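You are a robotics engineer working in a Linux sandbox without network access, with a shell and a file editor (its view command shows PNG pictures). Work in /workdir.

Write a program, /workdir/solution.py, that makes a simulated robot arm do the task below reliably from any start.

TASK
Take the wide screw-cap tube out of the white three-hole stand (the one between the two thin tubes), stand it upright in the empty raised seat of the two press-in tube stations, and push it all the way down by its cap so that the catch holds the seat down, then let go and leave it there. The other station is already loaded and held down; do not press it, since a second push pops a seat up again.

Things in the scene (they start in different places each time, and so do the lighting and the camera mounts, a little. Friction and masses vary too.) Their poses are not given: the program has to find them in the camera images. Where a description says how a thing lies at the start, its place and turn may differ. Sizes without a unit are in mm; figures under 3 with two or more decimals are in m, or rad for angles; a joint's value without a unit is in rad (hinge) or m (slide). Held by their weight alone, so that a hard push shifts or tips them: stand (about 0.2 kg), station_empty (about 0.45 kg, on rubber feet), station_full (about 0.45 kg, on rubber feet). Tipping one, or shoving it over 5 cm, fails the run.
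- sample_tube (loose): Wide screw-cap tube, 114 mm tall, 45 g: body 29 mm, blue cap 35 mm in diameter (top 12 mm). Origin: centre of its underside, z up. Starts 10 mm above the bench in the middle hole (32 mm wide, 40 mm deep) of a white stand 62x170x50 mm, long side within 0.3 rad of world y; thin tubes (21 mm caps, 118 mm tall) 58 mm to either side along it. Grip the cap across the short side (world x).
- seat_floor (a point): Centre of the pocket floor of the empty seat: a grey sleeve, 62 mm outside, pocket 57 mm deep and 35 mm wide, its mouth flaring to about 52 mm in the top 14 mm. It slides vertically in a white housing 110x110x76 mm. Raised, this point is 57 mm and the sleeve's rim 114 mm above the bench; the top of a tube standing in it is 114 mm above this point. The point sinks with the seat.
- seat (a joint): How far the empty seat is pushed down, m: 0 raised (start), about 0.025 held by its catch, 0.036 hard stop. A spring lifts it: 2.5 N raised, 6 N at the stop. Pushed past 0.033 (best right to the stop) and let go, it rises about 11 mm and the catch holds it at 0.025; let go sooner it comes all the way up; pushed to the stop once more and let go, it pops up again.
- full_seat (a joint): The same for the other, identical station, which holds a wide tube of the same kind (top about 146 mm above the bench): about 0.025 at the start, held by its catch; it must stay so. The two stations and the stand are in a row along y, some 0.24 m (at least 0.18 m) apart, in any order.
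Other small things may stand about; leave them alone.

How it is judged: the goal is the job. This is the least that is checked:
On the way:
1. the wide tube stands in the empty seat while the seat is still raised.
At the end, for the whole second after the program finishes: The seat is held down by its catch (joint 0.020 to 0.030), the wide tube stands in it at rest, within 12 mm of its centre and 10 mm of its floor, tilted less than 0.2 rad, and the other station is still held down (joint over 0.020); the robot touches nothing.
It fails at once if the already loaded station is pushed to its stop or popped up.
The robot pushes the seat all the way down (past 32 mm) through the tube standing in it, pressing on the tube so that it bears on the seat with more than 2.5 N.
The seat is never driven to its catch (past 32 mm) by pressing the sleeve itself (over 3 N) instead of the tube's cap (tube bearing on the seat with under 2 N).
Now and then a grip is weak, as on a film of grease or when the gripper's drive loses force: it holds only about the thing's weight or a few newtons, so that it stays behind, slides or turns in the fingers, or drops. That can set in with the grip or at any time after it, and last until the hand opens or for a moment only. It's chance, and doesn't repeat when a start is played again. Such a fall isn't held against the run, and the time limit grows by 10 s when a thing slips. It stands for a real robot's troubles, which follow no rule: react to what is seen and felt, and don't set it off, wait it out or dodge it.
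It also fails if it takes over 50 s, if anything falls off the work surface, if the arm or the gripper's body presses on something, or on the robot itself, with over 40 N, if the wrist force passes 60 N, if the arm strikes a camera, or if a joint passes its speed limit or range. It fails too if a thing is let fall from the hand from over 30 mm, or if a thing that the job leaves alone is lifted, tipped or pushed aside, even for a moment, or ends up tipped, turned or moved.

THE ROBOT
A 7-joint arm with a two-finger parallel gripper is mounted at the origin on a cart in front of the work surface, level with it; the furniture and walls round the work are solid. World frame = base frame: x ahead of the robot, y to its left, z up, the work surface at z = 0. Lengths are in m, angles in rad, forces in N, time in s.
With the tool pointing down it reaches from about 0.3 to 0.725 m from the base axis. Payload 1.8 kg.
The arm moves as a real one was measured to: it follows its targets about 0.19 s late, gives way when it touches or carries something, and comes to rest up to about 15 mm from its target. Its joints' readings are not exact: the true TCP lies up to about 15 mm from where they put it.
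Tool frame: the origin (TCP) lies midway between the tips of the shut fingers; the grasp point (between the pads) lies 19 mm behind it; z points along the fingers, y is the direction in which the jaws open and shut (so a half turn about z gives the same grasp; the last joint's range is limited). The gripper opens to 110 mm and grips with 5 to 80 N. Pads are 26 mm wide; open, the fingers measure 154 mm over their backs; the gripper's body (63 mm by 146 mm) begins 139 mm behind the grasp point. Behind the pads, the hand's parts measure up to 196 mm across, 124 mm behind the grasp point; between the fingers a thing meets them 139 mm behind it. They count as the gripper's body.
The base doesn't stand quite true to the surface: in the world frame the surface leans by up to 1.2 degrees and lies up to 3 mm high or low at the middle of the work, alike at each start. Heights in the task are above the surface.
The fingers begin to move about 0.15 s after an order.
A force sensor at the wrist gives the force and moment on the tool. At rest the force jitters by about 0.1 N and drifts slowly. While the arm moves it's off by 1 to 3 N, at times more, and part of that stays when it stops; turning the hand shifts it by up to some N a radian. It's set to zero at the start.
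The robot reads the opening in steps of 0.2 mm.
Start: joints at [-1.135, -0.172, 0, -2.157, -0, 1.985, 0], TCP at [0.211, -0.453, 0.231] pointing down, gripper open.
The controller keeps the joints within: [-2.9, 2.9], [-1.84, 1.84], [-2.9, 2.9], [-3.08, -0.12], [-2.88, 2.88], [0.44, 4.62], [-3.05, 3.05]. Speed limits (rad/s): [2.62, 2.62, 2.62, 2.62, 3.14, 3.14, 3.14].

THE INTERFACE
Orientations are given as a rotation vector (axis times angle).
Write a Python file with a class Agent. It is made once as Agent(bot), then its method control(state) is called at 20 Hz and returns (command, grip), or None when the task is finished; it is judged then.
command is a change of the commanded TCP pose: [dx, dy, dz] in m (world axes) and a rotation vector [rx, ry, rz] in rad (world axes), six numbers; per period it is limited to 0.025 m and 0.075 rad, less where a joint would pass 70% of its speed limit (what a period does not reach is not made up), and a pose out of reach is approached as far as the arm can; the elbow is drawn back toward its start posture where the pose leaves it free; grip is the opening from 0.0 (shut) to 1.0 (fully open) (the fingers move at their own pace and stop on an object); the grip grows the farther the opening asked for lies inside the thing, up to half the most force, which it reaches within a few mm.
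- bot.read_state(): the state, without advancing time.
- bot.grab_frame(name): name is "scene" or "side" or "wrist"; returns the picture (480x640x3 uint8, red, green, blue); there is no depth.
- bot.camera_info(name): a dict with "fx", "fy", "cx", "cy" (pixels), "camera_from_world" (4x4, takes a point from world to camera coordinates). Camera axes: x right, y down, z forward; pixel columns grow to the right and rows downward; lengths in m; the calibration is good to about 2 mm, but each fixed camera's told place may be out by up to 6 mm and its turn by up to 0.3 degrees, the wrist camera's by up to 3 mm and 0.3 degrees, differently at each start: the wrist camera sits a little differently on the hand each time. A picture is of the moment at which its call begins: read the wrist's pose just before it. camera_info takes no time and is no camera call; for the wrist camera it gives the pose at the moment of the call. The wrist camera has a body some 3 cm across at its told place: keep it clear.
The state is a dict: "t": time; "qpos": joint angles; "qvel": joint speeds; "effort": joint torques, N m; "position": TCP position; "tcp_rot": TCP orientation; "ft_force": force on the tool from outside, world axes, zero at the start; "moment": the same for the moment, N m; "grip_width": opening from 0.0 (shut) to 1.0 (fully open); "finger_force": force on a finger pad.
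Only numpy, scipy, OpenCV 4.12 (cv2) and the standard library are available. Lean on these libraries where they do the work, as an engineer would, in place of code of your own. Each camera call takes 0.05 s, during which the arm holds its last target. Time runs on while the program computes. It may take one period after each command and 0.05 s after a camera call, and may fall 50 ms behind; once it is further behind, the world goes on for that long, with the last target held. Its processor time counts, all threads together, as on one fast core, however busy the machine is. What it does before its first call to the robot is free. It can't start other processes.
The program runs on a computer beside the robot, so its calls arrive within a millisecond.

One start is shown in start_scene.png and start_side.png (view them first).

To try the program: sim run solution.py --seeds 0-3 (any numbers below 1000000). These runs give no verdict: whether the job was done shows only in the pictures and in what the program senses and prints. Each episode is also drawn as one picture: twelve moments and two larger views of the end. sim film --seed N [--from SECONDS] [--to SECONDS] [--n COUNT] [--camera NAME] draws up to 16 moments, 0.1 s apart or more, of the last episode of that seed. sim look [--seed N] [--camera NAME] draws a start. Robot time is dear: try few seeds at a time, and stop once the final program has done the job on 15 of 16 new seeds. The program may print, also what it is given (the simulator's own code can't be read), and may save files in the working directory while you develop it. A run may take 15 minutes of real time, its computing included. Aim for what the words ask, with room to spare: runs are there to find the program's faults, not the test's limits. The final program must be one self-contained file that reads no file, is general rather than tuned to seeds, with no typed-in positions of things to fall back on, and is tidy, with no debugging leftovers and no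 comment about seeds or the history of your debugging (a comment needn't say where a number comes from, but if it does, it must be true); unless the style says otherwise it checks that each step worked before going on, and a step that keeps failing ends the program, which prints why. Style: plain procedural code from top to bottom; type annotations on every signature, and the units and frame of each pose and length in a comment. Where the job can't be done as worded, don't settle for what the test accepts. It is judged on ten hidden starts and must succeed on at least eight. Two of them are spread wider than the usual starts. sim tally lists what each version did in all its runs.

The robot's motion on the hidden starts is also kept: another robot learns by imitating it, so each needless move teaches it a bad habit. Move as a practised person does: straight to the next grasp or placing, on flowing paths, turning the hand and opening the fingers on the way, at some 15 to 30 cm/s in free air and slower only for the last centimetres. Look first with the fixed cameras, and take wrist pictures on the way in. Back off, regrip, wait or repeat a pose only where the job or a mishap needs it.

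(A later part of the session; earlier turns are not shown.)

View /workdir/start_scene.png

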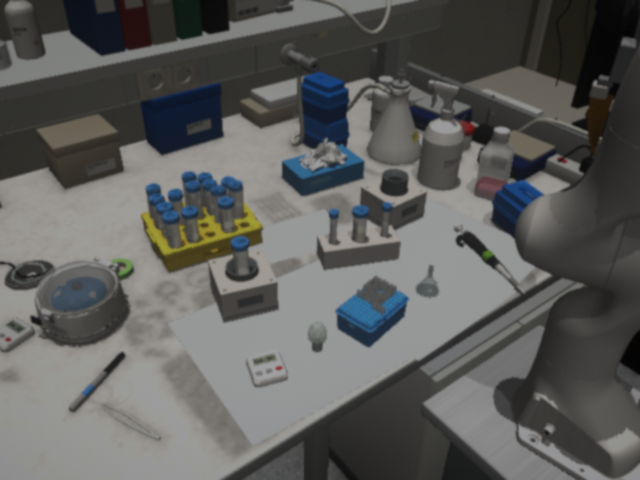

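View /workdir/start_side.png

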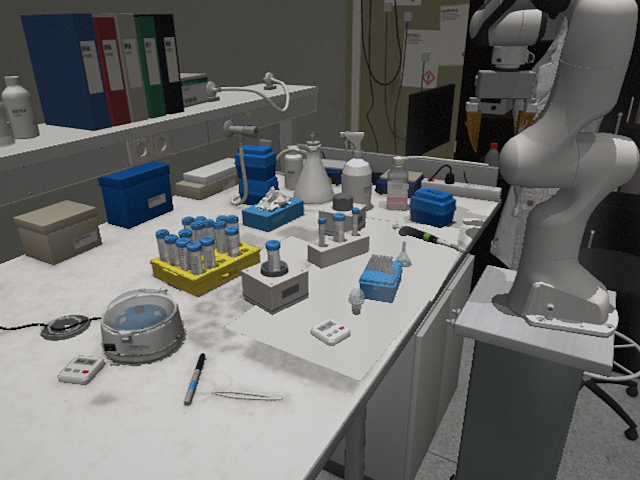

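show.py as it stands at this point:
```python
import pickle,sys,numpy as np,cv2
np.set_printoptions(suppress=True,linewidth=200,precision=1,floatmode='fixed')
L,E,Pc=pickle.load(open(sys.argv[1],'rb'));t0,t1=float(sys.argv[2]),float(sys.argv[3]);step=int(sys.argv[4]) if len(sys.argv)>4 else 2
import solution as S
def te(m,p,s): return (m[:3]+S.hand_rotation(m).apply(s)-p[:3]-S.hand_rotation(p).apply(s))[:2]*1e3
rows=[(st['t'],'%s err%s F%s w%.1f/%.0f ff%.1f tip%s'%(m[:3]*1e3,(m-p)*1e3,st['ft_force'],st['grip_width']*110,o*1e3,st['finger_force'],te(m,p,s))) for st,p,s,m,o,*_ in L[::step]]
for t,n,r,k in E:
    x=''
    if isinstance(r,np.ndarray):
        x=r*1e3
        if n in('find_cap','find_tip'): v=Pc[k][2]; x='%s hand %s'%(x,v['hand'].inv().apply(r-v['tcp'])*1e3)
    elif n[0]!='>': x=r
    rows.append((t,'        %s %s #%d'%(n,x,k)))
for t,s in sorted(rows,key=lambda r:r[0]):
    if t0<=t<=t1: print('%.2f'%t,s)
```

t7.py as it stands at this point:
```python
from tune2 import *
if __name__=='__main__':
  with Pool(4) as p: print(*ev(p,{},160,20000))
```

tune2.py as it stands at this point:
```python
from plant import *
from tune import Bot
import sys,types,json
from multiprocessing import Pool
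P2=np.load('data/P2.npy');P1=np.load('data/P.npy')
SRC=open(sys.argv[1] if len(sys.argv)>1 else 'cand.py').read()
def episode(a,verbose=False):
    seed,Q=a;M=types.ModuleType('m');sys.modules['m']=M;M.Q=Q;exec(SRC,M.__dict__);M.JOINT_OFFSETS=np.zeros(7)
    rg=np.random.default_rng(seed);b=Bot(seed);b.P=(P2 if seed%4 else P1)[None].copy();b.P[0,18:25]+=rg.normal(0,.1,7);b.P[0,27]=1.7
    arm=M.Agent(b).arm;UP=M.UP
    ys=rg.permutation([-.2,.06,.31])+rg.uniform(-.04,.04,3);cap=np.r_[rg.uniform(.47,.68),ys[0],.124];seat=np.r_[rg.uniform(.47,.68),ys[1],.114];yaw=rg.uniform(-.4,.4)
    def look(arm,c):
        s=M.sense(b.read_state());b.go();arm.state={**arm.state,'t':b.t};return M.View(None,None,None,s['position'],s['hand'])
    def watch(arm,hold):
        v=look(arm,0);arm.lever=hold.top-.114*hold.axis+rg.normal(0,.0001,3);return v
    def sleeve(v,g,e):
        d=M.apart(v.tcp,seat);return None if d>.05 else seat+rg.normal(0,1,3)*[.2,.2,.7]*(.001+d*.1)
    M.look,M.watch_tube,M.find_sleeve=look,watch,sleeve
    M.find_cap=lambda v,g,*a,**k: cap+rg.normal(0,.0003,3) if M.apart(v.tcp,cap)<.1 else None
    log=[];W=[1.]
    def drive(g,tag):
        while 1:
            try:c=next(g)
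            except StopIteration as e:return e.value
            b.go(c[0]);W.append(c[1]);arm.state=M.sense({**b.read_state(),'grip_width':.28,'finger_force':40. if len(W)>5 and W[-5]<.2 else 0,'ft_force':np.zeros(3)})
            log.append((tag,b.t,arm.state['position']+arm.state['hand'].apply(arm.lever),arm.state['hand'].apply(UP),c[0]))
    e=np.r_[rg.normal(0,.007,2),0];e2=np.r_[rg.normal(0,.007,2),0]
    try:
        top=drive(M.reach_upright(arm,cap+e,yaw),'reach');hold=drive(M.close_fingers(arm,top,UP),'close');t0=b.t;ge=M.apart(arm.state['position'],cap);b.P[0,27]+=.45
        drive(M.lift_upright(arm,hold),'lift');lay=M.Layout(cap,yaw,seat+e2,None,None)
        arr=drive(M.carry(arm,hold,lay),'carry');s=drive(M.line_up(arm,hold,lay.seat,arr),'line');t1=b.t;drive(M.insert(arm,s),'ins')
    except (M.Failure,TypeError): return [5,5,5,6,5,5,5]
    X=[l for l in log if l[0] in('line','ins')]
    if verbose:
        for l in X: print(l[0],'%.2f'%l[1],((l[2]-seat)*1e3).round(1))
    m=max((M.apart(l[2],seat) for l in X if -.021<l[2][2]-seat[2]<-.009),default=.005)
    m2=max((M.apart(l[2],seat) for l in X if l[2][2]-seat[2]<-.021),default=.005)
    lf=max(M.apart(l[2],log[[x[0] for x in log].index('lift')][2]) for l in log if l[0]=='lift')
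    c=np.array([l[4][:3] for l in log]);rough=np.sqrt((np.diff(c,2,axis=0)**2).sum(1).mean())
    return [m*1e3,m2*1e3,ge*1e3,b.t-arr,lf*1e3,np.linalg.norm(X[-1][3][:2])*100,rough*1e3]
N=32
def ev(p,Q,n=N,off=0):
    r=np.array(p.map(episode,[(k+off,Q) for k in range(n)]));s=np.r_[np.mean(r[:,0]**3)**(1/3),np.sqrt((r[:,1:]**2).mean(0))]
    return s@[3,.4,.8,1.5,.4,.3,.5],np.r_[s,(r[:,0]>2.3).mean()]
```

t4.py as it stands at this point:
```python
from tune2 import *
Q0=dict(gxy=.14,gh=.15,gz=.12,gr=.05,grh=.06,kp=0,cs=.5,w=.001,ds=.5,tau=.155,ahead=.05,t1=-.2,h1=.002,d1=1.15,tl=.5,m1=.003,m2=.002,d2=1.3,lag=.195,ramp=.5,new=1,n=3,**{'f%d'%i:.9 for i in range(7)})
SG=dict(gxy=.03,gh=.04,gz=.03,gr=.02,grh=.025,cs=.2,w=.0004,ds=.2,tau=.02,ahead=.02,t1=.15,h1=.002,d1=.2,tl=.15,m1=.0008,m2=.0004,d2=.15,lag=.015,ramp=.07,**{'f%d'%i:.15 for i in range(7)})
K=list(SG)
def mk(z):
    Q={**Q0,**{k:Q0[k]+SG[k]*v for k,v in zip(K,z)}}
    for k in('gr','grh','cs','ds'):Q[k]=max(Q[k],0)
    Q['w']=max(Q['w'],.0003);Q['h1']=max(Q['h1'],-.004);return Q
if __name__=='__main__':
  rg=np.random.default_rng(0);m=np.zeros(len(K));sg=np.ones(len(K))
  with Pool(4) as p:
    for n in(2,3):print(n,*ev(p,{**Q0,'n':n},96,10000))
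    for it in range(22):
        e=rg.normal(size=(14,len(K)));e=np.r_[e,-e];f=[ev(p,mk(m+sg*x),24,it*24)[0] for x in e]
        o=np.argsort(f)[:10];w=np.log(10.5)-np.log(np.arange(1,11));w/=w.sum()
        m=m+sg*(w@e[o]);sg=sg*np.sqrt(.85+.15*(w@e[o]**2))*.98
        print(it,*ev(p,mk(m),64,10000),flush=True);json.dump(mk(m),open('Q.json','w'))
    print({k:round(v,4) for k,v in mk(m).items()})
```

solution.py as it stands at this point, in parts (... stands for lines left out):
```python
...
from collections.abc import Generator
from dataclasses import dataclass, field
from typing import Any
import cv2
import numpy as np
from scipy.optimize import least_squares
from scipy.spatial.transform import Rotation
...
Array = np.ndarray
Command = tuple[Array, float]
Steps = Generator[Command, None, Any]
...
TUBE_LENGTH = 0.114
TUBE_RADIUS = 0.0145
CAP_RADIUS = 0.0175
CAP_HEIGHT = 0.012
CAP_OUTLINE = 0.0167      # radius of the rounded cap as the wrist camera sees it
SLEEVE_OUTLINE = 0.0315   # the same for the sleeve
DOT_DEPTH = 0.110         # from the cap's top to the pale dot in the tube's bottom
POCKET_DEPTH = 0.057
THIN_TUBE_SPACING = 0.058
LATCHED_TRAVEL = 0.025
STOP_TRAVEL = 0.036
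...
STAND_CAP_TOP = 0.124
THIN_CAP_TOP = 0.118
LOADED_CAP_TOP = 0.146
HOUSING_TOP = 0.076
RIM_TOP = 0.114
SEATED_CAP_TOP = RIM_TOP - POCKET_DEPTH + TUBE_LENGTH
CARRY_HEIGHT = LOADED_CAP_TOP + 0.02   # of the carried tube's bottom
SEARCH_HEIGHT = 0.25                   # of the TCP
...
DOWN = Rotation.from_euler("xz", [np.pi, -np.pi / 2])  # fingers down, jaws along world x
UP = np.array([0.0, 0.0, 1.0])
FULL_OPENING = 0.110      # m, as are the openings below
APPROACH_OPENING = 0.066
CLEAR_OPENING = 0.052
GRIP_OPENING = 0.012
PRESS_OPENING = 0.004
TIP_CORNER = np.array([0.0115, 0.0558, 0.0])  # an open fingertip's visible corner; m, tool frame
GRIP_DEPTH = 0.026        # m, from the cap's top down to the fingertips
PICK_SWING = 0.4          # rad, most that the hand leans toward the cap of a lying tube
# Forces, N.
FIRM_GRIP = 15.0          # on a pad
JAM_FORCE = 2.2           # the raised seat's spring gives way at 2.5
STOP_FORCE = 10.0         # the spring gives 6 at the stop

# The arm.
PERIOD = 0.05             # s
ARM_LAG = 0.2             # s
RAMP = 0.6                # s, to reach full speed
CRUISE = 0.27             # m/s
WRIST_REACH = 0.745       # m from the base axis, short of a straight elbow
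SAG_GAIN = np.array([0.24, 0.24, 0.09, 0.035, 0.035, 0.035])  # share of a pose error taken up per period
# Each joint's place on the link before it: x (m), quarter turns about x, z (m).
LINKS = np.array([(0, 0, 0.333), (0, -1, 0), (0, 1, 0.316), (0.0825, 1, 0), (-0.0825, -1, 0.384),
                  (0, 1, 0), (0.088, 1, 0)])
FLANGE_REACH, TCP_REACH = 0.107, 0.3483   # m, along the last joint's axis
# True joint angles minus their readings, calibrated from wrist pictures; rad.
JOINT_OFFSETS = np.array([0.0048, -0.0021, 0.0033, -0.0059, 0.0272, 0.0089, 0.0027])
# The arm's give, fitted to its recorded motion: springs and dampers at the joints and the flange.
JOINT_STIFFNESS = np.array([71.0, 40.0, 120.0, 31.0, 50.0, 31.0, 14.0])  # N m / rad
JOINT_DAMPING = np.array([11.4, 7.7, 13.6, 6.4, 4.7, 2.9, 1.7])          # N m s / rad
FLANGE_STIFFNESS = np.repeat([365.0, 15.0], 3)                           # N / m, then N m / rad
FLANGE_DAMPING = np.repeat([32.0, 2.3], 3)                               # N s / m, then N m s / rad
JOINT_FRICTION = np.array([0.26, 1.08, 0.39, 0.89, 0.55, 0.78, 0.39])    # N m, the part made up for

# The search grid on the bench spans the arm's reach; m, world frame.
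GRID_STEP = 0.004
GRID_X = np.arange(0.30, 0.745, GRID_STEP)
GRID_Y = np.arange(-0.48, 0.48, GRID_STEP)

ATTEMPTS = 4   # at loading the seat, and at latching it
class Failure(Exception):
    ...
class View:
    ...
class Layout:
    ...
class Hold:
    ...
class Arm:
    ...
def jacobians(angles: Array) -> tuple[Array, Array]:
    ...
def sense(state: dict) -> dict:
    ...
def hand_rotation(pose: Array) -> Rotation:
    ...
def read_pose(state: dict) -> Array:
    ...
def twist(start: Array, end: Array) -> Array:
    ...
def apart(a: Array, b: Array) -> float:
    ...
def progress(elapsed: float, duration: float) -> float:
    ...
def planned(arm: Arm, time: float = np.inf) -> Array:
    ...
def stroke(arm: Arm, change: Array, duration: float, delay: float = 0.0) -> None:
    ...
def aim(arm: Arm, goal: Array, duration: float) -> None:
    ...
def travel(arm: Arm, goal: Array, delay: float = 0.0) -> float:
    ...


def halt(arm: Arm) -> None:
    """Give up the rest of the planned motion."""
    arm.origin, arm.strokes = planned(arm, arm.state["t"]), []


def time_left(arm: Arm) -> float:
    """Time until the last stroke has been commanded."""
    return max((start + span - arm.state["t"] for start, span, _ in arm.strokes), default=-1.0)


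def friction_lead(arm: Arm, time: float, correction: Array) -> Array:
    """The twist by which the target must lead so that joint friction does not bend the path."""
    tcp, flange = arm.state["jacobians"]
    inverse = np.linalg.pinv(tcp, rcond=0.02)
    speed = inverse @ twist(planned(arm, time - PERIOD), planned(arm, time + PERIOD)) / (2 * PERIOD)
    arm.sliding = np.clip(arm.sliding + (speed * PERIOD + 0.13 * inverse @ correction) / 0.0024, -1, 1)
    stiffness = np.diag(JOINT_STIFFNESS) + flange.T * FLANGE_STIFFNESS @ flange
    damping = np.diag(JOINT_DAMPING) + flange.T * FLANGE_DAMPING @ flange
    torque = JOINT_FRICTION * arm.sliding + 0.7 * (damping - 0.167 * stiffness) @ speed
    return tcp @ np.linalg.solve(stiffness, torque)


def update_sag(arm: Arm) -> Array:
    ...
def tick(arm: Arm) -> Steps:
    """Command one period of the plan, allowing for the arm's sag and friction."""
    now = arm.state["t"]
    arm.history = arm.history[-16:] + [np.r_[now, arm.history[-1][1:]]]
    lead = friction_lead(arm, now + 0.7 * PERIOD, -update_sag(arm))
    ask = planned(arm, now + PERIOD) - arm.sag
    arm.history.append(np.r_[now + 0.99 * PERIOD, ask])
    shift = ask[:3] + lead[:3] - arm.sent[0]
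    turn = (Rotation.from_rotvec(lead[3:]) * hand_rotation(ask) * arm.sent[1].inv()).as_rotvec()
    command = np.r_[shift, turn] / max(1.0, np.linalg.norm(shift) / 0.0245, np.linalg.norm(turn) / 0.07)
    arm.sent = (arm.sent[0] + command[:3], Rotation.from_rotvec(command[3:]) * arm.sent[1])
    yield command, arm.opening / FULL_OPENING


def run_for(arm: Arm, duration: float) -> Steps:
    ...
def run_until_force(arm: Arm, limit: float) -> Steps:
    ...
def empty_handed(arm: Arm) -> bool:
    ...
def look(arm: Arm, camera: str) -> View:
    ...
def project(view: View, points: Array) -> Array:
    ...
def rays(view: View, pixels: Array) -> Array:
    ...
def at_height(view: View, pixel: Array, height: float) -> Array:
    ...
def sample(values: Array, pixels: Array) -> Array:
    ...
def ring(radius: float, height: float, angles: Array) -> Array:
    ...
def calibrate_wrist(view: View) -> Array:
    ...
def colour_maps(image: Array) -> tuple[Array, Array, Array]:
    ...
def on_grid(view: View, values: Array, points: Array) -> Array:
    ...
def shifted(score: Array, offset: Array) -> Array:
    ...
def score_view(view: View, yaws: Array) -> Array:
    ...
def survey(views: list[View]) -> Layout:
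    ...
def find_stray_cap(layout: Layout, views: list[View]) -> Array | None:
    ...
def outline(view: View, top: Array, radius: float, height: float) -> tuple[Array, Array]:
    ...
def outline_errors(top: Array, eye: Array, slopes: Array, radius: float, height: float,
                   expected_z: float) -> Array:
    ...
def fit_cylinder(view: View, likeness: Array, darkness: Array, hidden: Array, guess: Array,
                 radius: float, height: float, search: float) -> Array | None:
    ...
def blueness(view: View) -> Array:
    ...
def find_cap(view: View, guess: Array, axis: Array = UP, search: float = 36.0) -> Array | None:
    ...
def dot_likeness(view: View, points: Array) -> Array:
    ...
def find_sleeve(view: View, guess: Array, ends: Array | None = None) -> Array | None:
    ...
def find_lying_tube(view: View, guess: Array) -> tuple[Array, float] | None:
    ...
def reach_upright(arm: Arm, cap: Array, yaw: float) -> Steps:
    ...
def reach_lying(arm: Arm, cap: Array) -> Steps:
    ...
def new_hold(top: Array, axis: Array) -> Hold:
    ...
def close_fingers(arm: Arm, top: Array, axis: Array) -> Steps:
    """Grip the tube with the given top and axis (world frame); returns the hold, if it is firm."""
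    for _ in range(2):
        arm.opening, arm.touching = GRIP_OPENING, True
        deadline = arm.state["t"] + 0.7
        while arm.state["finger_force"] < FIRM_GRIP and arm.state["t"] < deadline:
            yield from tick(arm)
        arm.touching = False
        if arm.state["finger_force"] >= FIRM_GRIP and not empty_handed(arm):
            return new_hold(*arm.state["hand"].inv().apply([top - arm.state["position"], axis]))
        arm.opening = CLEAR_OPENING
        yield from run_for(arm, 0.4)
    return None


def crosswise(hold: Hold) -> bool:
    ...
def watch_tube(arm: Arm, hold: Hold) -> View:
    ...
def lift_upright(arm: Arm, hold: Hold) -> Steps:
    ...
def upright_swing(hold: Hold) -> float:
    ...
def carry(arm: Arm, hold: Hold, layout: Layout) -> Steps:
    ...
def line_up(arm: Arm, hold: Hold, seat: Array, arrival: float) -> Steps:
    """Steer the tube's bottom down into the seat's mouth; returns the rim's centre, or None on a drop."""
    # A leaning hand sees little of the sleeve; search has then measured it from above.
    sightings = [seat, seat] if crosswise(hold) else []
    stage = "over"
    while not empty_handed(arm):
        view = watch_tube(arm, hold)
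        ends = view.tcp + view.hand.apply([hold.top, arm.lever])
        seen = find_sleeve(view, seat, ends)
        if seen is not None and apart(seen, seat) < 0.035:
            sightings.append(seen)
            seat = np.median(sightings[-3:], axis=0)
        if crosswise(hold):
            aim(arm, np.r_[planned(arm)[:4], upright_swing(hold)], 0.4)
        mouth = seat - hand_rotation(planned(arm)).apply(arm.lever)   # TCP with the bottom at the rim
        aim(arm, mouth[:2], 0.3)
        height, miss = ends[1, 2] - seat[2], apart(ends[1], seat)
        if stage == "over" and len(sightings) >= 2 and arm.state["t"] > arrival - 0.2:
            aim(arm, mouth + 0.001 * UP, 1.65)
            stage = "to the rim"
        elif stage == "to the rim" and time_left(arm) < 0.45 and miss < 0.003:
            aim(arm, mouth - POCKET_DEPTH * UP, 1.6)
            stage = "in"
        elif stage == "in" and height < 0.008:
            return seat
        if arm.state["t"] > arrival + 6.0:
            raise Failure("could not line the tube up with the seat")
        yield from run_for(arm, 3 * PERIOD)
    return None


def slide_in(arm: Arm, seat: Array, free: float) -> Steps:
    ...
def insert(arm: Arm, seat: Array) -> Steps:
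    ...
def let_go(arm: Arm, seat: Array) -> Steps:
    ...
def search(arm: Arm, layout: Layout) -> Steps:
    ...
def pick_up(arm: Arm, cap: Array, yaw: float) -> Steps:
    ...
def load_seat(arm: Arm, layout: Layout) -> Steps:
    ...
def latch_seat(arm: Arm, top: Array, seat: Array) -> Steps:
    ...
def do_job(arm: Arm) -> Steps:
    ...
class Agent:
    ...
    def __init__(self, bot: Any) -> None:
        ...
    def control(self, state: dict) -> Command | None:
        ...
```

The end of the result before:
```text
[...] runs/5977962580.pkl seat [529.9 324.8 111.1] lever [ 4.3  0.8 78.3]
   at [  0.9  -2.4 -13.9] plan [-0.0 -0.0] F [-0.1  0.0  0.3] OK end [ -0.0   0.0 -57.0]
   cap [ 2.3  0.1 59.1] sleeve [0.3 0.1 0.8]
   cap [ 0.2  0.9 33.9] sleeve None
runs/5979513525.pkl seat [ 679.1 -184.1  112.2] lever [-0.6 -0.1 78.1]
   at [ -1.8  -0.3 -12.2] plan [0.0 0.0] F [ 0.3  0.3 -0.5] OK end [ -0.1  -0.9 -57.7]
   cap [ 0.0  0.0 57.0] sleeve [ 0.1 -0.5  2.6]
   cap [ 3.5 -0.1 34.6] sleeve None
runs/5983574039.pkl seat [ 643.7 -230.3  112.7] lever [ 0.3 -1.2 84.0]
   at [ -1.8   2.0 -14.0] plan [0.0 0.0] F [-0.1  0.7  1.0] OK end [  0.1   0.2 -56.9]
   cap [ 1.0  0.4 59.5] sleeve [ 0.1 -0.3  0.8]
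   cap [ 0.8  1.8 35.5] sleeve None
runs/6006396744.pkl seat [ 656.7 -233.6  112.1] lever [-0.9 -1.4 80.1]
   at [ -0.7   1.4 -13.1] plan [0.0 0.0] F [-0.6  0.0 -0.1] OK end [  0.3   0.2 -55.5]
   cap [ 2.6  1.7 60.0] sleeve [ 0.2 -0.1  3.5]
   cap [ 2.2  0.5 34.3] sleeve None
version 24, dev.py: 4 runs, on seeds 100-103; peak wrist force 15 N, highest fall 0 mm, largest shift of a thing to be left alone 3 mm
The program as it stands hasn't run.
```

```bash
cd /workdir && sim tally | tail -5; for a in "5977962580 3.2 9.6" "5983574039 3.9 10"; do set -- $a; echo $1; python3 show.py runs/$1.pkl $2 $3 2 | grep -v find_ | cut -c1-150; done; for f in 5979513525 6006396744; do python3 show.py runs/$f.pkl 3.9 5.5 2 | grep -v find_ | cut -c1-150; done
```

```text
version 21, dev.py: 3 runs, on seeds 28-30; peak wrist force 15 N, highest fall 142 mm, largest shift of a thing to be left alone 2 mm
version 22, solution.py: 4 runs, on seeds 100-103; peak wrist force 16 N, highest fall 0 mm, largest shift of a thing to be left alone 1 mm
version 23, dev.py: 7 runs, on seeds 100-106; peak wrist force 16 N, highest fall 0 mm, largest shift of a thing to be left alone 0 mm
version 24, dev.py: 4 runs, on seeds 100-103; peak wrist force 15 N, highest fall 0 mm, largest shift of a thing to be left alone 3 mm
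The program as it stands hasn't run.
5977962580
3.32 [508.5  19.2 155.5] err[ 2.1  2.3  0.2 -6.7 18.7 14.8] F[ 0.8 -0.3 -0.6] w65.9/66 ff0.0 tip[2.1 2.3]
3.47 [507.5  17.2 137.9] err[ 1.2  0.3  0.3 -8.0 17.3 14.0] F[-0.4  1.3 -0.3] w65.9/66 ff0.0 tip[1.2 0.3]
3.62 [506.7  16.4 120.1] err[ 0.4 -0.6  2.1 -8.5 14.1 12.4] F[ 1.1 -0.6  0.7] w65.9/66 ff0.0 tip[ 0.4 -0.6]
3.72 [505.9  16.4 108.2] err[-0.5 -0.5  2.2 -8.6 13.4 12.7] F[0.3 0.0 0.4] w65.9/52 ff0.0 tip[-0.5 -0.5]
3.82 [505.3  16.7  97.4] err[-1.1 -0.2 -0.3 -8.3 13.3 12.7] F[ 0.2  0.7 -0.8] w65.9/12 ff0.0 tip[-1.1 -0.2]
3.82         >close_fingers  #10
3.92 [504.7  17.2  90.1] err[-1.7  0.3 -3.9 -7.8 14.7 13.7] F[ 0.5  0.2 -0.3] w54.2/12 ff0.0 tip[-1.7  0.3]
4.02 [504.9  17.5  87.4] err[-1.5  0.6 -6.0 -7.4 15.4 13.7] F[ 0.1 -0.2 -0.6] w43.3/12 ff0.0 tip[-1.5  0.6]
4.07         >lift_upright  #10
4.12 [505.7  17.6  87.3] err[-0.7  0.6 -6.1 -6.8 14.4 11.9] F[-0.0 -0.1 -0.5] w30.6/12 ff40.0 tip[-0.7  0.6]
4.22 [505.9  17.7  87.3] err[-0.5  0.7 -6.1 -6.3 13.8 11.3] F[-0.1  0.3 -0.1] w30.6/12 ff40.0 tip[-0.5  0.7]
4.32 [506.2  17.7  87.8] err[-0.2  0.7 -5.7 -6.0 12.8 10.6] F[-0.0  0.7 -0.5] w30.6/12 ff40.0 tip[-0.2  0.7]
4.42 [507.3  17.1  90.8] err[ 0.9  0.1 -4.4 -5.1  9.6  7.7] F[ 0.6 -0.4 -0.1] w30.6/12 ff40.0 tip[0.1 0.7]
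4.57 [507.7  15.5  99.8] err[ 1.3 -1.4 -5.4 -1.7  3.8  8.8] F[-1.3  1.8 -0.8] w30.6/12 ff40.0 tip[ 0.5 -1.4]
4.72 [508.2  14.4 115.3] err[ 1.8 -2.5 -6.3  1.1 -1.6 10.4] F[ 0.5 -0.6 -1.8] w30.6/12 ff40.0 tip[ 1.0 -2.9]
4.82 [508.7  14.4 128.4] err[ 2.3 -2.6 -6.5  2.0 -4.0  9.5] F[ 1.0  1.5 -3.4] w30.6/12 ff40.0 tip[ 1.7 -3.1]
4.87         >carry  #12
4.97 [509.6  14.1 157.5] err[ 3.2 -2.8 -6.4  2.8 -6.4  8.6] F[2.3 1.3 0.3] w30.6/12 ff40.0 tip[ 2.7 -3.6]
5.07 [510.2  14.3 180.5] err[ 3.8 -2.6 -8.9  3.0 -8.4  5.8] F[-1.7  0.5 -2.4] w30.6/12 ff40.0 tip[ 3.5 -3.4]
5.22 [509.5  17.7 223.0] err[ 3.0 -1.2 -4.8  1.0 -8.0  3.9] F[ 1.2 -1.4  2.2] w30.6/12 ff40.0 tip[ 2.9 -1.9]
5.32 [509.3  23.3 246.9] err[ 2.5 -2.5  1.9  1.5 -9.5 -3.0] F[ 1.2 -0.0  0.4] w30.6/12 ff40.0 tip[ 2.9 -3.2]
5.47 [509.0  43.9 265.1] err[ 1.1 -4.7 11.9  1.3 -5.4 -7.6] F[-0.5  0.3  1.9] w30.6/12 ff40.0 tip[ 1.8 -4.9]
5.57 [508.5  63.0 265.7] err[-0.5 -8.5 12.8  6.3 -2.6 -6.4] F[ 0.1 -0.9  0.4] w30.6/12 ff40.0 tip[ 0.1 -8.6]
5.72 [506.9 106.7 260.1] err[-4.1 -4.7  7.9  7.0  2.6  2.8] F[0.2 2.8 0.5] w30.6/12 ff40.0 tip[-4.3 -4.5]
5.82 [505.3 137.1 256.3] err[-6.9 -1.2  4.7 13.1  7.9  9.1] F[ 0.3  0.2 -1.8] w30.6/12 ff40.0 tip[-7.7 -0.7]
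5.97 [506.8 184.7 253.7] err[-7.4  6.0  2.9 10.3 13.0 11.3] F[0.7 1.3 0.5] w30.6/12 ff40.0 tip[-8.4  6.9]
6.02         >line_up  #17
6.12 [510.0 223.4 252.4] err[-6.1  4.2  2.4 13.0 10.4 12.9] F[ 0.4 -0.7 -1.1] w30.6/12 ff40.0 tip[-7.2  4.9]
6.22 [512.5 248.3 252.0] err[-4.9  2.2  2.5 14.4  9.7 14.4] F[-1.5  0.2  0.3] w30.6/12 ff40.0 tip[-6.1  2.8]
6.37 [515.9 286.8 251.1] err[-3.3  1.8  2.3 14.9  9.3 16.6] F[-0.1  1.1 -1.0] w30.6/12 ff40.0 tip[-4.6  2.5]
6.52 [517.3 319.4 249.0] err[-2.8  4.9  0.8 13.2  7.5 19.4] F[ 1.2 -0.4 -0.4] w30.6/12 ff40.0 tip[-4.3  5.4]
6.62 [517.4 334.1 247.3] err[-3.2  9.9 -0.7 13.0  7.7 21.8] F[ 0.5  2.0 -0.1] w30.6/12 ff40.0 tip[-4.8 10.5]
6.77 [521.0 342.0 246.5] err[-1.8 13.3 -1.5  8.5  7.7 23.7] F[-0.7  1.8  0.1] w30.6/12 ff40.0 tip[-3.6 13.8]
6.92 [530.2 337.3 247.0] err[-0.5  6.9 -0.9 -3.5  6.1 19.9] F[-0.4  0.5  0.5] w30.6/12 ff40.0 tip[-2.1  7.4]
7.02 [533.8 331.6 246.4] err[  3.0   1.5  -1.1 -11.4   3.3  19.2] F[-0.3  0.4 -0.2] w30.6/12 ff40.0 tip[1.4 1.8]
7.17 [536.3 326.7 244.8] err[  5.5  -2.8   0.0 -14.4  -1.2  18.9] F[0.0 0.0 0.2] w30.6/12 ff40.0 tip[ 4.0 -2.9]
7.32 [536.3 327.0 239.9] err[  5.6  -2.1   1.0 -13.4  -3.6  16.7] F[ 0.4  0.2 -0.1] w30.6/12 ff40.0 tip[ 4.2 -2.3]
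7.42 [535.4 328.1 234.9] err[  4.7  -1.0   1.3 -10.8  -5.3  15.8] F[0.2 0.7 0.0] w30.6/12 ff40.0 tip[ 3.4 -1.4]
7.57 [534.1 329.0 225.5] err[ 3.5 -0.1  0.4 -7.9 -7.6 14.1] F[-0.8  0.1 -0.5] w30.6/12 ff40.0 tip[ 2.4 -0.7]
7.72 [533.7 328.7 216.1] err[ 3.1 -0.5 -0.4 -7.4 -9.2 11.7] F[ 0.2  0.2 -2.0] w30.6/12 ff40.0 tip[ 2.1 -1.2]
7.82 [533.4 328.1 210.4] err[  2.8  -1.1  -0.3  -7.6 -10.3  10.5] F[ 0.2  0.1 -0.7] w30.6/12 ff40.0 tip[ 2.0 -1.9]
7.97 [533.1 327.4 202.0] err[  2.5  -1.8  -0.2  -7.5 -11.7   8.0] F[ 0.5  0.5 -0.1] w30.6/12 ff40.0 tip[ 1.8 -2.7]
8.12 [532.6 327.2 194.6] err[  2.0  -2.0   0.1  -6.7 -12.6   5.1] F[ 0.4 -0.1 -1.3] w30.6/12 ff40.0 tip[ 1.5 -3.0]
8.22 [532.0 327.2 190.5] err[  1.3  -2.0  -0.0  -5.7 -13.5   4.1] F[ 0.1  0.8 -0.7] w30.6/12 ff40.0 tip[ 0.9 -3.0]
8.27         >insert  #29
8.37 [531.5 327.2 185.4] err[  0.8  -1.9   0.1  -4.6 -14.7   1.8] F[ 0.5  0.3 -0.0] w30.6/12 ff40.0 tip[ 0.6 -3.0]
8.42         >slide_in  #29
8.47 [531.4 327.4 182.0] err[  0.7  -1.6   0.7  -3.8 -14.9  -0.1] F[ 0.1  0.1 -0.2] w30.6/12 ff40.0 tip[ 0.7 -2.8]
8.57 [531.5 327.7 177.8] err[  0.7  -1.4   1.2  -3.1 -15.2  -1.7] F[-0.1 -0.2 -1.1] w30.6/12 ff40.0 tip[ 0.8 -2.6]
8.67 [531.6 328.2 173.0] err[  0.8  -1.0   1.8  -2.4 -15.1  -3.1] F[-0.7  0.9 -0.0] w30.6/12 ff40.0 tip[ 1.0 -2.1]
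8.77 [531.4 328.6 167.4] err[  0.7  -0.5   1.8  -1.7 -15.2  -3.8] F[-0.2 -0.4  0.2] w30.6/12 ff40.0 tip[ 1.0 -1.7]
8.87 [531.1 329.0 161.0] err[  0.4  -0.2   1.0  -1.7 -14.9  -3.3] F[-0.9  0.9 -0.0] w30.6/12 ff40.0 tip[ 0.6 -1.3]
8.97 [530.9 329.3 154.5] err[  0.1   0.1   0.2  -2.1 -14.4  -2.8] F[-0.3  0.3  0.5] w30.6/12 ff40.0 tip[ 0.3 -1.0]
9.07 [530.7 329.5 148.5] err[ -0.0   0.4  -0.3  -2.8 -13.6  -2.4] F[ 0.3 -0.4  0.1] w30.6/12 ff40.0 tip[ 0.2 -0.7]
9.17 [530.6 329.7 142.8] err[ -0.2   0.6  -0.5  -3.5 -12.9  -2.2] F[ 0.4 -0.3  0.0] w30.6/12 ff40.0 tip[-0.0 -0.4]
9.27 [530.5 329.9 137.9] err[ -0.2   0.7  -0.7  -4.4 -12.3  -2.0] F[-0.5 -0.1 -0.4] w30.6/12 ff40.0 tip[-0.1 -0.3]
9.37 [530.5 329.9 134.0] err[ -0.3   0.7  -1.1  -5.7 -11.7  -1.8] F[-0.0  0.1  0.8] w30.5/12 ff39.9 tip[-0.1 -0.2]
9.47 [530.6 329.9 132.4] err[ -0.2   0.7  -0.6  -7.3 -11.1  -2.0] F[-0.5 -0.0  0.9] w30.6/12 ff40.0 tip[-0.1 -0.1]
9.57 [530.7 330.2 132.3] err[ -0.1   1.0   0.1  -8.9 -10.3  -2.1] F[-0.4  0.0  1.3] w30.6/56 ff40.0 tip[0.0 0.2]
9.57         >let_go  #29
5983574039
4.01 [489.6 215.4 147.5] err[ 0.7  3.6 -0.9 -6.4 16.0 24.1] F[-0.6 -0.6 -1.1] w65.9/66 ff0.0 tip[0.7 3.6]
4.16 [489.6 212.2 133.0] err[ 0.6  0.7  0.4 -7.6 13.8 21.4] F[ 0.5 -0.7  1.6] w65.9/66 ff0.0 tip[0.6 0.7]
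4.31 [489.3 210.8 117.4] err[ 0.3 -0.7  2.3 -8.1 11.0 18.4] F[-0.2 -0.0  0.1] w65.9/52 ff0.0 tip[ 0.3 -0.7]
4.41 [488.9 210.5 107.1] err[-0.1 -1.0  1.3 -8.1  9.8 17.2] F[ 0.3 -0.9  0.2] w65.9/52 ff0.0 tip[-0.1 -1.0]
4.46         >close_fingers  #10
4.51 [488.0 210.8  98.5] err[-0.9 -0.7 -1.8 -7.7 10.2 18.1] F[ 0.7 -0.6 -1.7] w58.5/12 ff0.0 tip[-0.9 -0.7]
4.61 [487.6 211.3  93.9] err[-1.4 -0.2 -4.8 -7.1 10.9 19.1] F[-0.5 -0.1 -0.5] w52.9/12 ff0.0 tip[-1.4 -0.2]
4.71 [488.0 211.6  92.9] err[-1.0  0.1 -5.8 -6.6 10.4 18.0] F[ 0.3 -0.5 -0.3] w30.5/12 ff40.4 tip[-1.0  0.1]
4.71         >lift_upright  #10
4.81 [488.4 211.8  92.8] err[-0.6  0.3 -5.8 -5.7  8.8 16.5] F[-0.4 -0.5  2.4] w30.5/12 ff40.3 tip[-0.6  0.3]
4.91 [488.5 211.7  93.0] err[-0.5  0.2 -5.6 -5.0  6.9 15.7] F[ 0.1 -0.4 -0.8] w30.5/12 ff40.4 tip[-0.5  0.2]
5.01 [489.4 211.4  94.4] err[ 0.4 -0.1 -4.8 -4.5  4.6 12.6] F[-0.3 -0.1 -1.2] w30.5/12 ff40.4 tip[ 0.4 -0.1]
5.16 [491.0 210.0 101.3] err[ 2.0 -1.5 -4.8 -0.5 -1.4  9.3] F[-0.1 -0.7 -0.9] w30.5/12 ff40.4 tip[ 1.3 -1.8]
5.26 [491.8 209.6 108.9] err[ 2.8 -1.9 -6.7  0.6 -3.6  7.8] F[ 0.2  0.1 -2.0] w30.5/12 ff40.3 tip[ 2.2 -2.3]
5.41 [492.6 209.8 126.4] err[ 3.6 -1.7 -6.5  1.3 -4.9  6.1] F[ 0.2  1.2 -1.1] w30.5/12 ff40.4 tip[ 3.1 -2.2]
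5.51 [492.5 210.0 141.6] err[ 3.5 -1.5 -6.4  2.0 -6.0  5.7] F[ 0.2 -0.8 -1.1] w30.5/12 ff40.4 tip[ 3.1 -2.1]
5.51         >carry  #12
5.66 [493.3 210.4 172.5] err[ 4.3 -1.0 -7.2  2.6 -7.4  1.5] F[ 0.0 -0.2  0.1] w30.5/12 ff40.4 tip[ 4.3 -1.7]
5.76 [492.3 210.6 197.0] err[ 3.3 -0.8 -8.3  3.0 -8.2  2.3] F[-1.0  1.7 -0.4] w30.5/12 ff40.4 tip[ 3.2 -1.5]
5.91 [492.5 208.9 237.1] err[ 2.0  1.9 -1.3  4.4 -7.6 -4.4] F[-0.3  0.7  0.7] w30.5/12 ff40.4 tip[2.5 1.3]
6.01 [493.3 202.2 256.0] err[-0.4  4.7  5.9  6.5 -8.2 -9.1] F[-0.8  2.1  1.4] w30.5/12 ff40.4 tip[0.5 4.1]
6.16 [500.3 180.0 265.8] err[ -2.2   8.8  12.4   9.2  -7.3 -18.9] F[-0.6  0.6  1.0] w30.5/12 ff40.4 tip[-0.5  8.5]
6.26 [506.2 159.1 264.8] err[ -4.3  11.7  11.6  11.3  -3.8 -15.9] F[-0.1  2.5  0.4] w30.5/12 ff40.4 tip[-2.9 11.6]
6.41 [516.7 116.5 260.6] err[-6.6  7.4  7.9  8.5  3.0 -7.8] F[ 0.4  0.5 -1.0] w30.5/12 ff40.4 tip[-6.0  7.8]
6.51 [524.9  88.8 257.3] err[-6.9  5.3  4.9  7.9  7.3 -4.9] F[ 1.1  0.5 -1.4] w30.5/12 ff40.4 tip[-6.6  6.0]
6.66 [543.8  47.2 254.7] err[-0.9  2.1  2.8  5.6 12.6 -5.5] F[ 0.3 -2.1 -0.8] w30.5/12 ff40.4 tip[-0.5  3.2]
6.76 [556.2  21.9 253.1] err[ 2.9  2.4  1.6  6.6 13.2 -7.5] F[-0.1 -2.1  1.9] w30.5/12 ff40.4 tip[3.4 3.6]
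6.91 [573.6 -19.2 251.3] err[  7.4  -0.3   0.2   5.7  11.2 -12.6] F[ 1.3 -1.1 -1.7] w30.5/12 ff40.4 tip[8.4 0.7]
7.01 [581.7 -45.2 250.5] err[  7.0  -0.7  -0.2   6.7   9.6 -11.3] F[ 1.4  0.1 -0.7] w30.5/12 ff40.4 tip[7.9 0.2]
7.16 [592.4 -86.3 250.4] err[ 4.9 -3.3  0.2  5.8  7.0 -9.6] F[-0.1  0.3  0.4] w30.5/12 ff40.4 tip[ 5.6 -2.7]
7.26 [ 599.2 -112.0  250.8] err[ 3.1 -3.5  0.9  6.5  4.2 -8.6] F[ 0.3 -0.8 -0.8] w30.5/12 ff40.4 tip[ 3.7 -3.1]
7.26         >line_up  #19
7.41 [ 610.6 -152.7  251.3] err[ 1.6 -5.8  1.9  5.5 -2.2 -7.9] F[ 1.1 -0.6 -2.0] w30.5/12 ff40.4 tip[ 2.3 -5.9]
7.56 [ 622.2 -189.9  251.1] err[ 0.5 -5.4  2.3  5.1 -5.4 -5.8] F[-0.2 -2.0  1.4] w30.5/12 ff40.4 tip[ 1.0 -5.9]
7.66 [ 629.9 -210.7  249.9] err[-0.2 -8.5  1.3  4.2 -5.8 -5.7] F[ 0.1 -2.4  0.8] w30.5/12 ff40.4 tip[ 0.3 -9.0]
7.81 [ 639.9 -230.6  247.2] err[  1.3 -11.1  -1.1   3.5  -4.8  -4.7] F[ 0.5 -1.9  1.0] w30.5/12 ff40.4 tip[  1.7 -11.5]
7.96 [ 645.7 -237.5  244.9] err[ 4.3 -9.9 -3.4  3.1 -4.8 -3.7] F[ 0.8 -1.3 -0.6] w30.5/12 ff40.4 tip[  4.6 -10.3]
8.06 [ 647.3 -237.4  244.3] err[ 5.5 -8.9 -3.5  3.8 -4.4 -4.5] F[-0.7 -0.5 -0.9] w30.5/12 ff40.4 tip[ 5.9 -9.3]
8.21 [ 647.2 -236.2  243.7] err[ 5.2 -7.3 -1.9  5.3 -3.1 -3.4] F[-0.3 -0.9  0.2] w30.5/12 ff40.4 tip[ 5.5 -7.6]
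8.36 [ 646.2 -234.0  239.8] err[ 4.2 -5.0 -0.9  7.6 -0.5  0.1] F[-0.5 -1.1 -0.5] w30.5/12 ff40.4 tip[ 4.2 -5.0]
8.46 [ 645.7 -232.5  235.8] err[ 3.4 -3.3 -0.4  9.1  0.9  1.2] F[-0.1 -0.4  0.2] w30.5/12 ff40.4 tip[ 3.3 -3.2]
8.61 [ 644.6 -230.9  228.6] err[ 2.1 -1.4 -0.4 10.5  2.3  1.9] F[-0.5 -0.3  0.0] w30.5/12 ff40.4 tip[ 1.9 -1.2]
8.76 [ 643.5 -229.8  221.5] err[ 1.0 -0.3 -0.3 11.0  2.9  1.5] F[-0.2  0.3 -0.9] w30.5/12 ff40.4 tip[ 0.8 -0.0]
8.86 [ 642.9 -229.5  216.9] err[ 0.3  0.2 -0.1 10.4  3.1  1.6] F[-0.0 -0.2 -0.8] w30.5/12 ff40.4 tip[0.2 0.4]
9.01 [ 642.4 -229.1  209.4] err[-0.2  0.6 -0.4  8.8  3.3  1.6] F[-0.1 -0.4  0.6] w30.5/12 ff40.4 tip[-0.3  0.9]
9.16 [ 642.1 -228.8  202.8] err[-0.5  1.0 -0.6  7.0  3.2  1.1] F[-0.7  0.5 -2.0] w30.5/12 ff40.4 tip[-0.5  1.3]
9.26 [ 641.7 -228.5  199.2] err[-0.8  1.2 -0.8  6.0  3.4  1.3] F[ 0.7  0.2 -0.8] w30.5/12 ff40.4 tip[-0.9  1.5]
9.31         >insert  #30
9.41 [ 641.4 -228.4  194.6] err[-1.1  1.4 -0.4  4.7  3.2  0.9] F[-0.7  0.2 -1.3] w30.5/12 ff40.4 tip[-1.2  1.7]
9.46         >slide_in  #30
9.51 [ 641.4 -228.3  191.5] err[-1.2  1.4  0.5  3.9  2.9  0.0] F[-0.4 -0.5 -1.4] w30.5/12 ff40.4 tip[-1.2  1.7]
9.61 [ 641.1 -228.2  187.5] err[-1.4  1.6  1.5  3.3  2.6 -0.7] F[-1.1 -0.7 -0.8] w30.5/12 ff40.4 tip[-1.4  1.8]
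9.71 [ 640.7 -228.1  182.8] err[-1.9  1.8  2.5  2.6  2.5 -0.9] F[-0.2  0.9 -0.0] w30.5/12 ff40.4 tip[-1.8  2.0]
9.81 [ 640.5 -228.1  177.3] err[-2.1  1.8  2.8  1.7  2.4 -0.9] F[-1.0 -0.1 -0.1] w30.5/12 ff40.4 tip[-2.0  2.0]
9.91 [ 640.7 -228.2  171.3] err[-1.9  1.8  2.6  1.0  2.4 -0.9] F[ 0.2  0.4 -0.3] w30.5/12 ff40.4 tip[-1.8  2.0]
4.01 [646.7   9.9 114.5] err[ 0.5  0.4  3.1 -7.8 14.3 15.2] F[-0.4  1.3 -0.7] w65.9/52 ff0.0 tip[0.5 0.4]
4.11 [646.1  10.2 102.8] err[-0.1  0.7  1.9 -6.9 13.4 14.5] F[-0.7  0.9 -0.9] w65.9/52 ff0.0 tip[-0.1  0.7]
4.16         >close_fingers  #10
4.21 [645.5   9.7  92.8] err[-0.7  0.2 -2.1 -7.4 12.5 15.1] F[ 0.5 -0.0 -0.9] w58.5/12 ff0.0 tip[-0.7  0.2]
4.31 [645.4   8.6  87.3] err[-0.8 -0.9 -5.7 -8.2 10.0 15.8] F[ 0.1  0.9 -0.6] w52.9/12 ff0.0 tip[-0.8 -0.9]
4.41 [645.9   7.5  86.1] err[-0.3 -1.9 -6.9 -8.4  5.9 14.9] F[-0.6  0.4  1.9] w30.5/12 ff40.0 tip[-0.3 -1.9]
4.41         >lift_upright  #10
4.51 [646.3   7.3  86.1] err[ 0.1 -2.2 -6.9 -7.4  2.1 14.5] F[-1.0  0.8  2.4] w30.5/12 ff40.0 tip[ 0.1 -2.2]
4.61 [646.4   7.4  86.2] err[ 0.2 -2.0 -6.8 -5.8 -1.6 14.9] F[-0.0  0.5 -0.4] w30.5/12 ff40.0 tip[ 0.2 -2.0]
4.71 [647.0   7.3  87.5] err[ 0.8 -2.2 -6.1 -5.1 -5.3 13.5] F[-0.3 -0.1 -0.9] w30.5/12 ff40.0 tip[ 0.8 -2.2]
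4.86 [647.8   8.6  94.8] err[ 1.6 -0.8 -5.7 -2.8 -2.4 10.5] F[-1.5 -0.2 -0.3] w30.5/12 ff40.0 tip[ 0.8 -1.2]
4.96 [647.8   8.9 102.9] err[ 1.6 -0.6 -7.0  0.4 -1.2  9.8] F[-0.3  0.0 -1.3] w30.5/12 ff40.0 tip[ 0.9 -0.9]
5.11 [648.0   8.6 121.1] err[ 1.8 -0.9 -6.3  2.3 -0.8  8.2] F[ 0.1 -0.2  0.1] w30.5/12 ff40.0 tip[ 1.2 -1.1]
5.21 [648.3   8.6 136.7] err[ 2.0 -0.9 -6.2  3.1 -0.7  7.2] F[-0.7  0.0 -1.6] w30.5/12 ff40.0 tip[ 1.5 -1.0]
5.21         >carry  #12
5.36 [649.6   9.2 168.6] err[ 3.3 -0.3 -7.4  4.2 -1.5  2.8] F[ 0.6  0.1 -1.2] w30.5/12 ff40.0 tip[ 3.1 -0.5]
5.46 [648.8   9.5 193.9] err[ 2.5  0.1 -8.9  4.8 -1.6  4.2] F[-0.1 -1.3 -2.7] w30.5/12 ff40.0 tip[ 2.2 -0.1]
4.03 [553.7 186.3 147.6] err[ 1.5  1.4 -0.8 -9.5 13.6 25.6] F[-0.4  0.1  0.1] w65.9/66 ff0.0 tip[1.5 1.4]
4.17 [553.3 183.3 132.1] err[ 1.1 -1.5  1.0 -9.6 11.5 22.5] F[-0.1 -0.5  0.4] w65.9/66 ff0.0 tip[ 1.1 -1.5]
4.33 [552.5 182.2 115.2] err[ 0.4 -1.6  2.5 -9.2  9.5 19.6] F[0.1 0.7 1.1] w65.9/52 ff0.0 tip[ 0.4 -1.6]
4.42 [551.9 182.1 104.1] err[-0.2 -1.0  1.1 -8.9  8.9 18.6] F[ 0.5  0.9 -0.2] w65.9/52 ff0.0 tip[-0.2 -1.0]
4.47         >close_fingers  #10
4.53 [551.2 182.1  95.0] err[-0.9 -0.9 -2.3 -8.5  9.0 19.5] F[ 0.5  0.3 -0.8] w58.5/12 ff0.0 tip[-0.9 -0.9]
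4.62 [550.4 181.8  90.7] err[-1.8 -1.2 -5.4 -8.2  7.3 22.4] F[-0.3 -0.1 -1.1] w52.9/12 ff0.0 tip[-1.8 -1.2]
4.72 [550.6 181.5  89.8] err[-1.7 -1.5 -6.8 -7.4  4.0 22.0] F[-0.5 -0.5  3.0] w30.5/12 ff40.0 tip[-1.7 -1.5]
4.72         >lift_upright  #10
4.83 [551.2 181.6  89.9] err[-1.1 -1.4 -6.8 -6.3  0.9 20.6] F[-1.1  0.2  2.3] w30.5/12 ff40.0 tip[-1.1 -1.4]
4.92 [551.8 181.8  90.1] err[-0.5 -1.2 -6.6 -5.0 -2.2 19.1] F[-0.3  0.7 -0.3] w30.5/12 ff40.0 tip[-0.5 -1.2]
5.03 [553.0 181.7  91.7] err[ 0.7 -1.2 -5.5 -4.8 -4.6 15.4] F[-1.7 -0.0 -0.9] w30.5/12 ff40.0 tip[ 0.7 -1.2]
5.17 [554.6 182.3  98.8] err[ 2.3 -0.7 -5.4 -1.1 -3.4 10.4] F[-0.3  0.5 -0.7] w30.5/12 ff40.0 tip[ 1.5 -1.0]
5.28 [554.9 182.2 106.5] err[ 2.6 -0.7 -7.1  0.2 -3.5  8.9] F[-1.3 -1.1 -1.2] w30.5/12 ff40.0 tip[ 2.0 -1.1]
5.42 [555.3 182.3 124.4] err[ 3.0 -0.7 -6.7  1.2 -3.8  7.0] F[-1.6 -0.1 -0.8] w30.5/12 ff40.0 tip[ 2.5 -1.1]
```

```bash
cd /workdir && python3 - <<'E'
s=open('solution.py').read()
def rep(a,b):
    global s
    assert s.count(a)==1,a
    s=s.replace(a,b)
rep('''def time_left(''','''def accept_pose(arm: Arm) -> None:
    """Take the pose that the arm has come to as the planned one, so that it is not corrected."""
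    error = read_pose(arm.state) - planned(arm)
    error[3] = (error[3] + np.pi) % (2 * np.pi) - np.pi
    arm.origin, arm.sag = arm.origin + error, arm.sag + error


def time_left(''')
rep('''            return new_hold(*arm.state["hand"].inv().apply([top - arm.state["position"], axis]))
''','''            hold = new_hold(*arm.state["hand"].inv().apply([top - arm.state["position"], axis]))
            arm.lever = hold.top - TUBE_LENGTH * hold.axis
            accept_pose(arm)
            return hold
''')
open('solution.py','w').write(s)
rep("np.array([0.24, 0.24, 0.09, 0.035, 0.035, 0.035])","np.array([Q['g'],Q['g'],Q['gz'],Q['gr'],Q['gr'],Q['gr']])")
rep("0.13 * inverse @ correction) / 0.0024","Q['cs'] * inverse @ correction) / Q['w']")
rep("np.array([0.26, 1.08, 0.39, 0.89, 0.55, 0.78, 0.39])","np.array([Q['f%d'%i] for i in range(7)])")
rep("0.7 * (damping - 0.167 * stiffness)","Q['ds'] * (damping - Q['tau'] * stiffness)")
rep("now + 0.7 * PERIOD,","now + Q['ahead'],")
rep("0.001 * UP, 1.65)","0.001 * UP, Q['d1'])")
rep("time_left(arm) < 0.45 and miss < 0.003","time_left(arm) < Q['tl'] and miss < Q['m']")
rep("POCKET_DEPTH * UP, 1.6)","POCKET_DEPTH * UP, Q['d2'])")
rep("ARM_LAG = 0.2 ","ARM_LAG = Q['lag'] ")
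rep("RAMP = 0.6 ","RAMP = Q['ramp'] ")
open('cand.py','w').write(s)
s=open('tune2.py').read()
rep("b.P[0,18:25]+=rg.normal(0,.1,7);","b.P[0,18:25]+=rg.normal(0,.05,7);b.P[0,:14]+=rg.normal(0,.08,14);")
rep("t0=b.t;ge=M.apart(arm.state['position'],cap);","t0=b.t;ge=M.apart(arm.state['position'],cap);gz=abs(arm.state['position'][2]-cap[2]+.026);b0=arm.state['position']+arm.state['hand'].apply(hold.top-.114*hold.axis);lv=hold.top-.114*hold.axis;")
rep("arm.state['hand'].apply(UP),c[0]))","arm.state['hand'].apply(UP),c[0],arm.state))")
rep("lf=max(M.apart(l[2],log[[x[0] for x in log].index('lift')][2]) for l in log if l[0]=='lift')","B=[l[5]['position']+l[5]['hand'].apply(lv) for l in log if t0<l[1]<t0+1.5];lf=max(M.apart(x,b0) for x in B if x[2]<b0[2]+.04)")
rep("rough*1e3]","rough*1e3,gz*1e3,abs(X[-1][2][2]-seat[2]+.056)*1e3]")
rep("return [5,5,5,6,5,5,5]","return [5,5,5,6,5,5,9,5,5]")
rep("[3,.4,.8,1.5,.4,.3,.5]","[3,.3,1,1.2,1.5,.3,.5,.15,.3]")
open('tune2.py','w').write(s)
s=open('t4.py').read()
import re
s=re.sub(r"Q0=.*","Q0=dict(g=.24,gz=.1,gr=.035,cs=.13,w=.0024,ds=.7,tau=.167,ahead=.035,d1=1.65,tl=.45,m=.003,d2=1.6,lag=.2,ramp=.6,**{'f%d'%i:v for i,v in enumerate([0.26, 1.08, 0.39, 0.89, 0.55, 0.78, 0.39])})",s)
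s=re.sub(r"SG=.*","SG=dict(g=.04,gz=.02,gr=.015,cs=.08,w=.0005,ds=.15,tau=.012,ahead=.015,d1=.12,tl=.1,m=.0005,d2=.1,lag=.01,ramp=.05,**{'f%d'%i:.1 for i in range(7)})",s)
rep("'gr','grh',","'gr',");rep("Q['h1']=max(Q['h1'],-.004);","")
rep("for n in(2,3):print(n,*ev(p,{**Q0,'n':n},96,10000))","print(*ev(p,Q0,128,10000))")
rep("24,it*24","32,it*32");rep("range(22)","range(18)");rep("mk(m),64,","mk(m),128,")
open('t4.py','w').write(s)
E
OMP_NUM_THREADS=1 python3 t7.py before_tune.py; OMP_NUM_THREADS=1 timeout 3400 python3 t4.py
```

```text
32.78036308462318 [3.68  3.283 2.891 2.495 5.933 0.82  8.906 3.851 2.309 0.412]
24.08242903499875 [1.658 1.834 1.726 3.146 4.947 0.729 7.487 6.017 2.568 0.117]
0 23.332790280499204 [1.706 1.9   1.804 3.204 4.462 0.646 7.591 4.842 1.963 0.102]
1 22.867355158857432 [1.664 1.933 1.916 3.099 4.437 0.627 7.698 3.786 1.335 0.094]
2 22.846886689842492 [1.639 2.018 1.787 3.139 4.363 0.566 7.486 4.767 1.997 0.086]
3 22.742598779604567 [1.681 1.968 1.822 3.188 4.243 0.541 7.455 4.521 1.767 0.109]
4 22.333172215693136 [1.586 1.86  1.828 3.19  4.287 0.577 7.421 3.986 1.499 0.055]
5 22.281356103935348 [1.6   2.044 1.818 3.185 4.223 0.526 7.332 4.024 1.558 0.07 ]
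6 22.202718530972884 [1.598 1.923 1.881 3.235 4.232 0.515 7.348 3.527 1.205 0.07 ]
7 22.32322831674003 [1.668 1.863 1.875 3.07  4.263 0.54  7.49  3.691 1.156 0.109]
8 22.075456759155443 [1.645 1.938 1.828 3.051 4.167 0.519 7.459 3.784 1.22  0.109]
9 21.782990758956004 [1.572 1.9   1.823 3.033 4.153 0.506 7.441 3.742 1.237 0.086]
10 21.728590539166596 [1.64  1.959 1.84  3.046 4.037 0.454 7.425 3.391 1.05  0.109]
11 21.49364100444669 [1.502 1.995 1.851 3.212 3.982 0.466 7.394 3.391 1.214 0.062]
12 21.66423304677119 [1.531 1.976 1.898 3.223 3.983 0.454 7.473 3.298 1.231 0.062]
13 21.34076490736973 [1.573 1.992 1.879 2.977 3.893 0.45  7.566 3.214 1.112 0.086]
14 21.296835301662448 [1.484 1.956 1.9   3.172 3.9   0.456 7.552 3.011 1.128 0.062]
15 21.313577623070753 [1.559 1.873 1.879 2.991 3.966 0.418 7.744 2.618 0.884 0.07 ]
16 21.11826318932378 [1.515 1.916 1.864 2.982 3.916 0.451 7.716 2.839 0.87  0.07 ]
17 21.248816143008632 [1.499 1.988 1.868 3.153 3.89  0.438 7.635 2.818 0.988 0.055]
{'g': np.float64(0.3609), 'gz': np.float64(0.0934), 'gr': np.float64(0.0887), 'cs': np.float64(0.0477), 'w': np.float64(0.003), 'ds': np.float64(0.4003), 'tau': np.float64(0.147), 'ahead': np.float64(0.0304), 'd1': np.float64(1.6025), 'tl': np.float64(0.3998), 'm': np.float64(0.0043), 'd2': np.float64(1.5915), 'lag': np.float64(0.218), 'ramp': np.float64(0.7549), 'f0': np.float64(-0.1383), 'f1': np.float64(0.8502), 'f2': np.float64(0.2076), 'f3': np.float64(0.6103), 'f4': np.float64(0.6008), 'f5': np.float64(0.885), 'f6': np.float64(0.3029)}
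```

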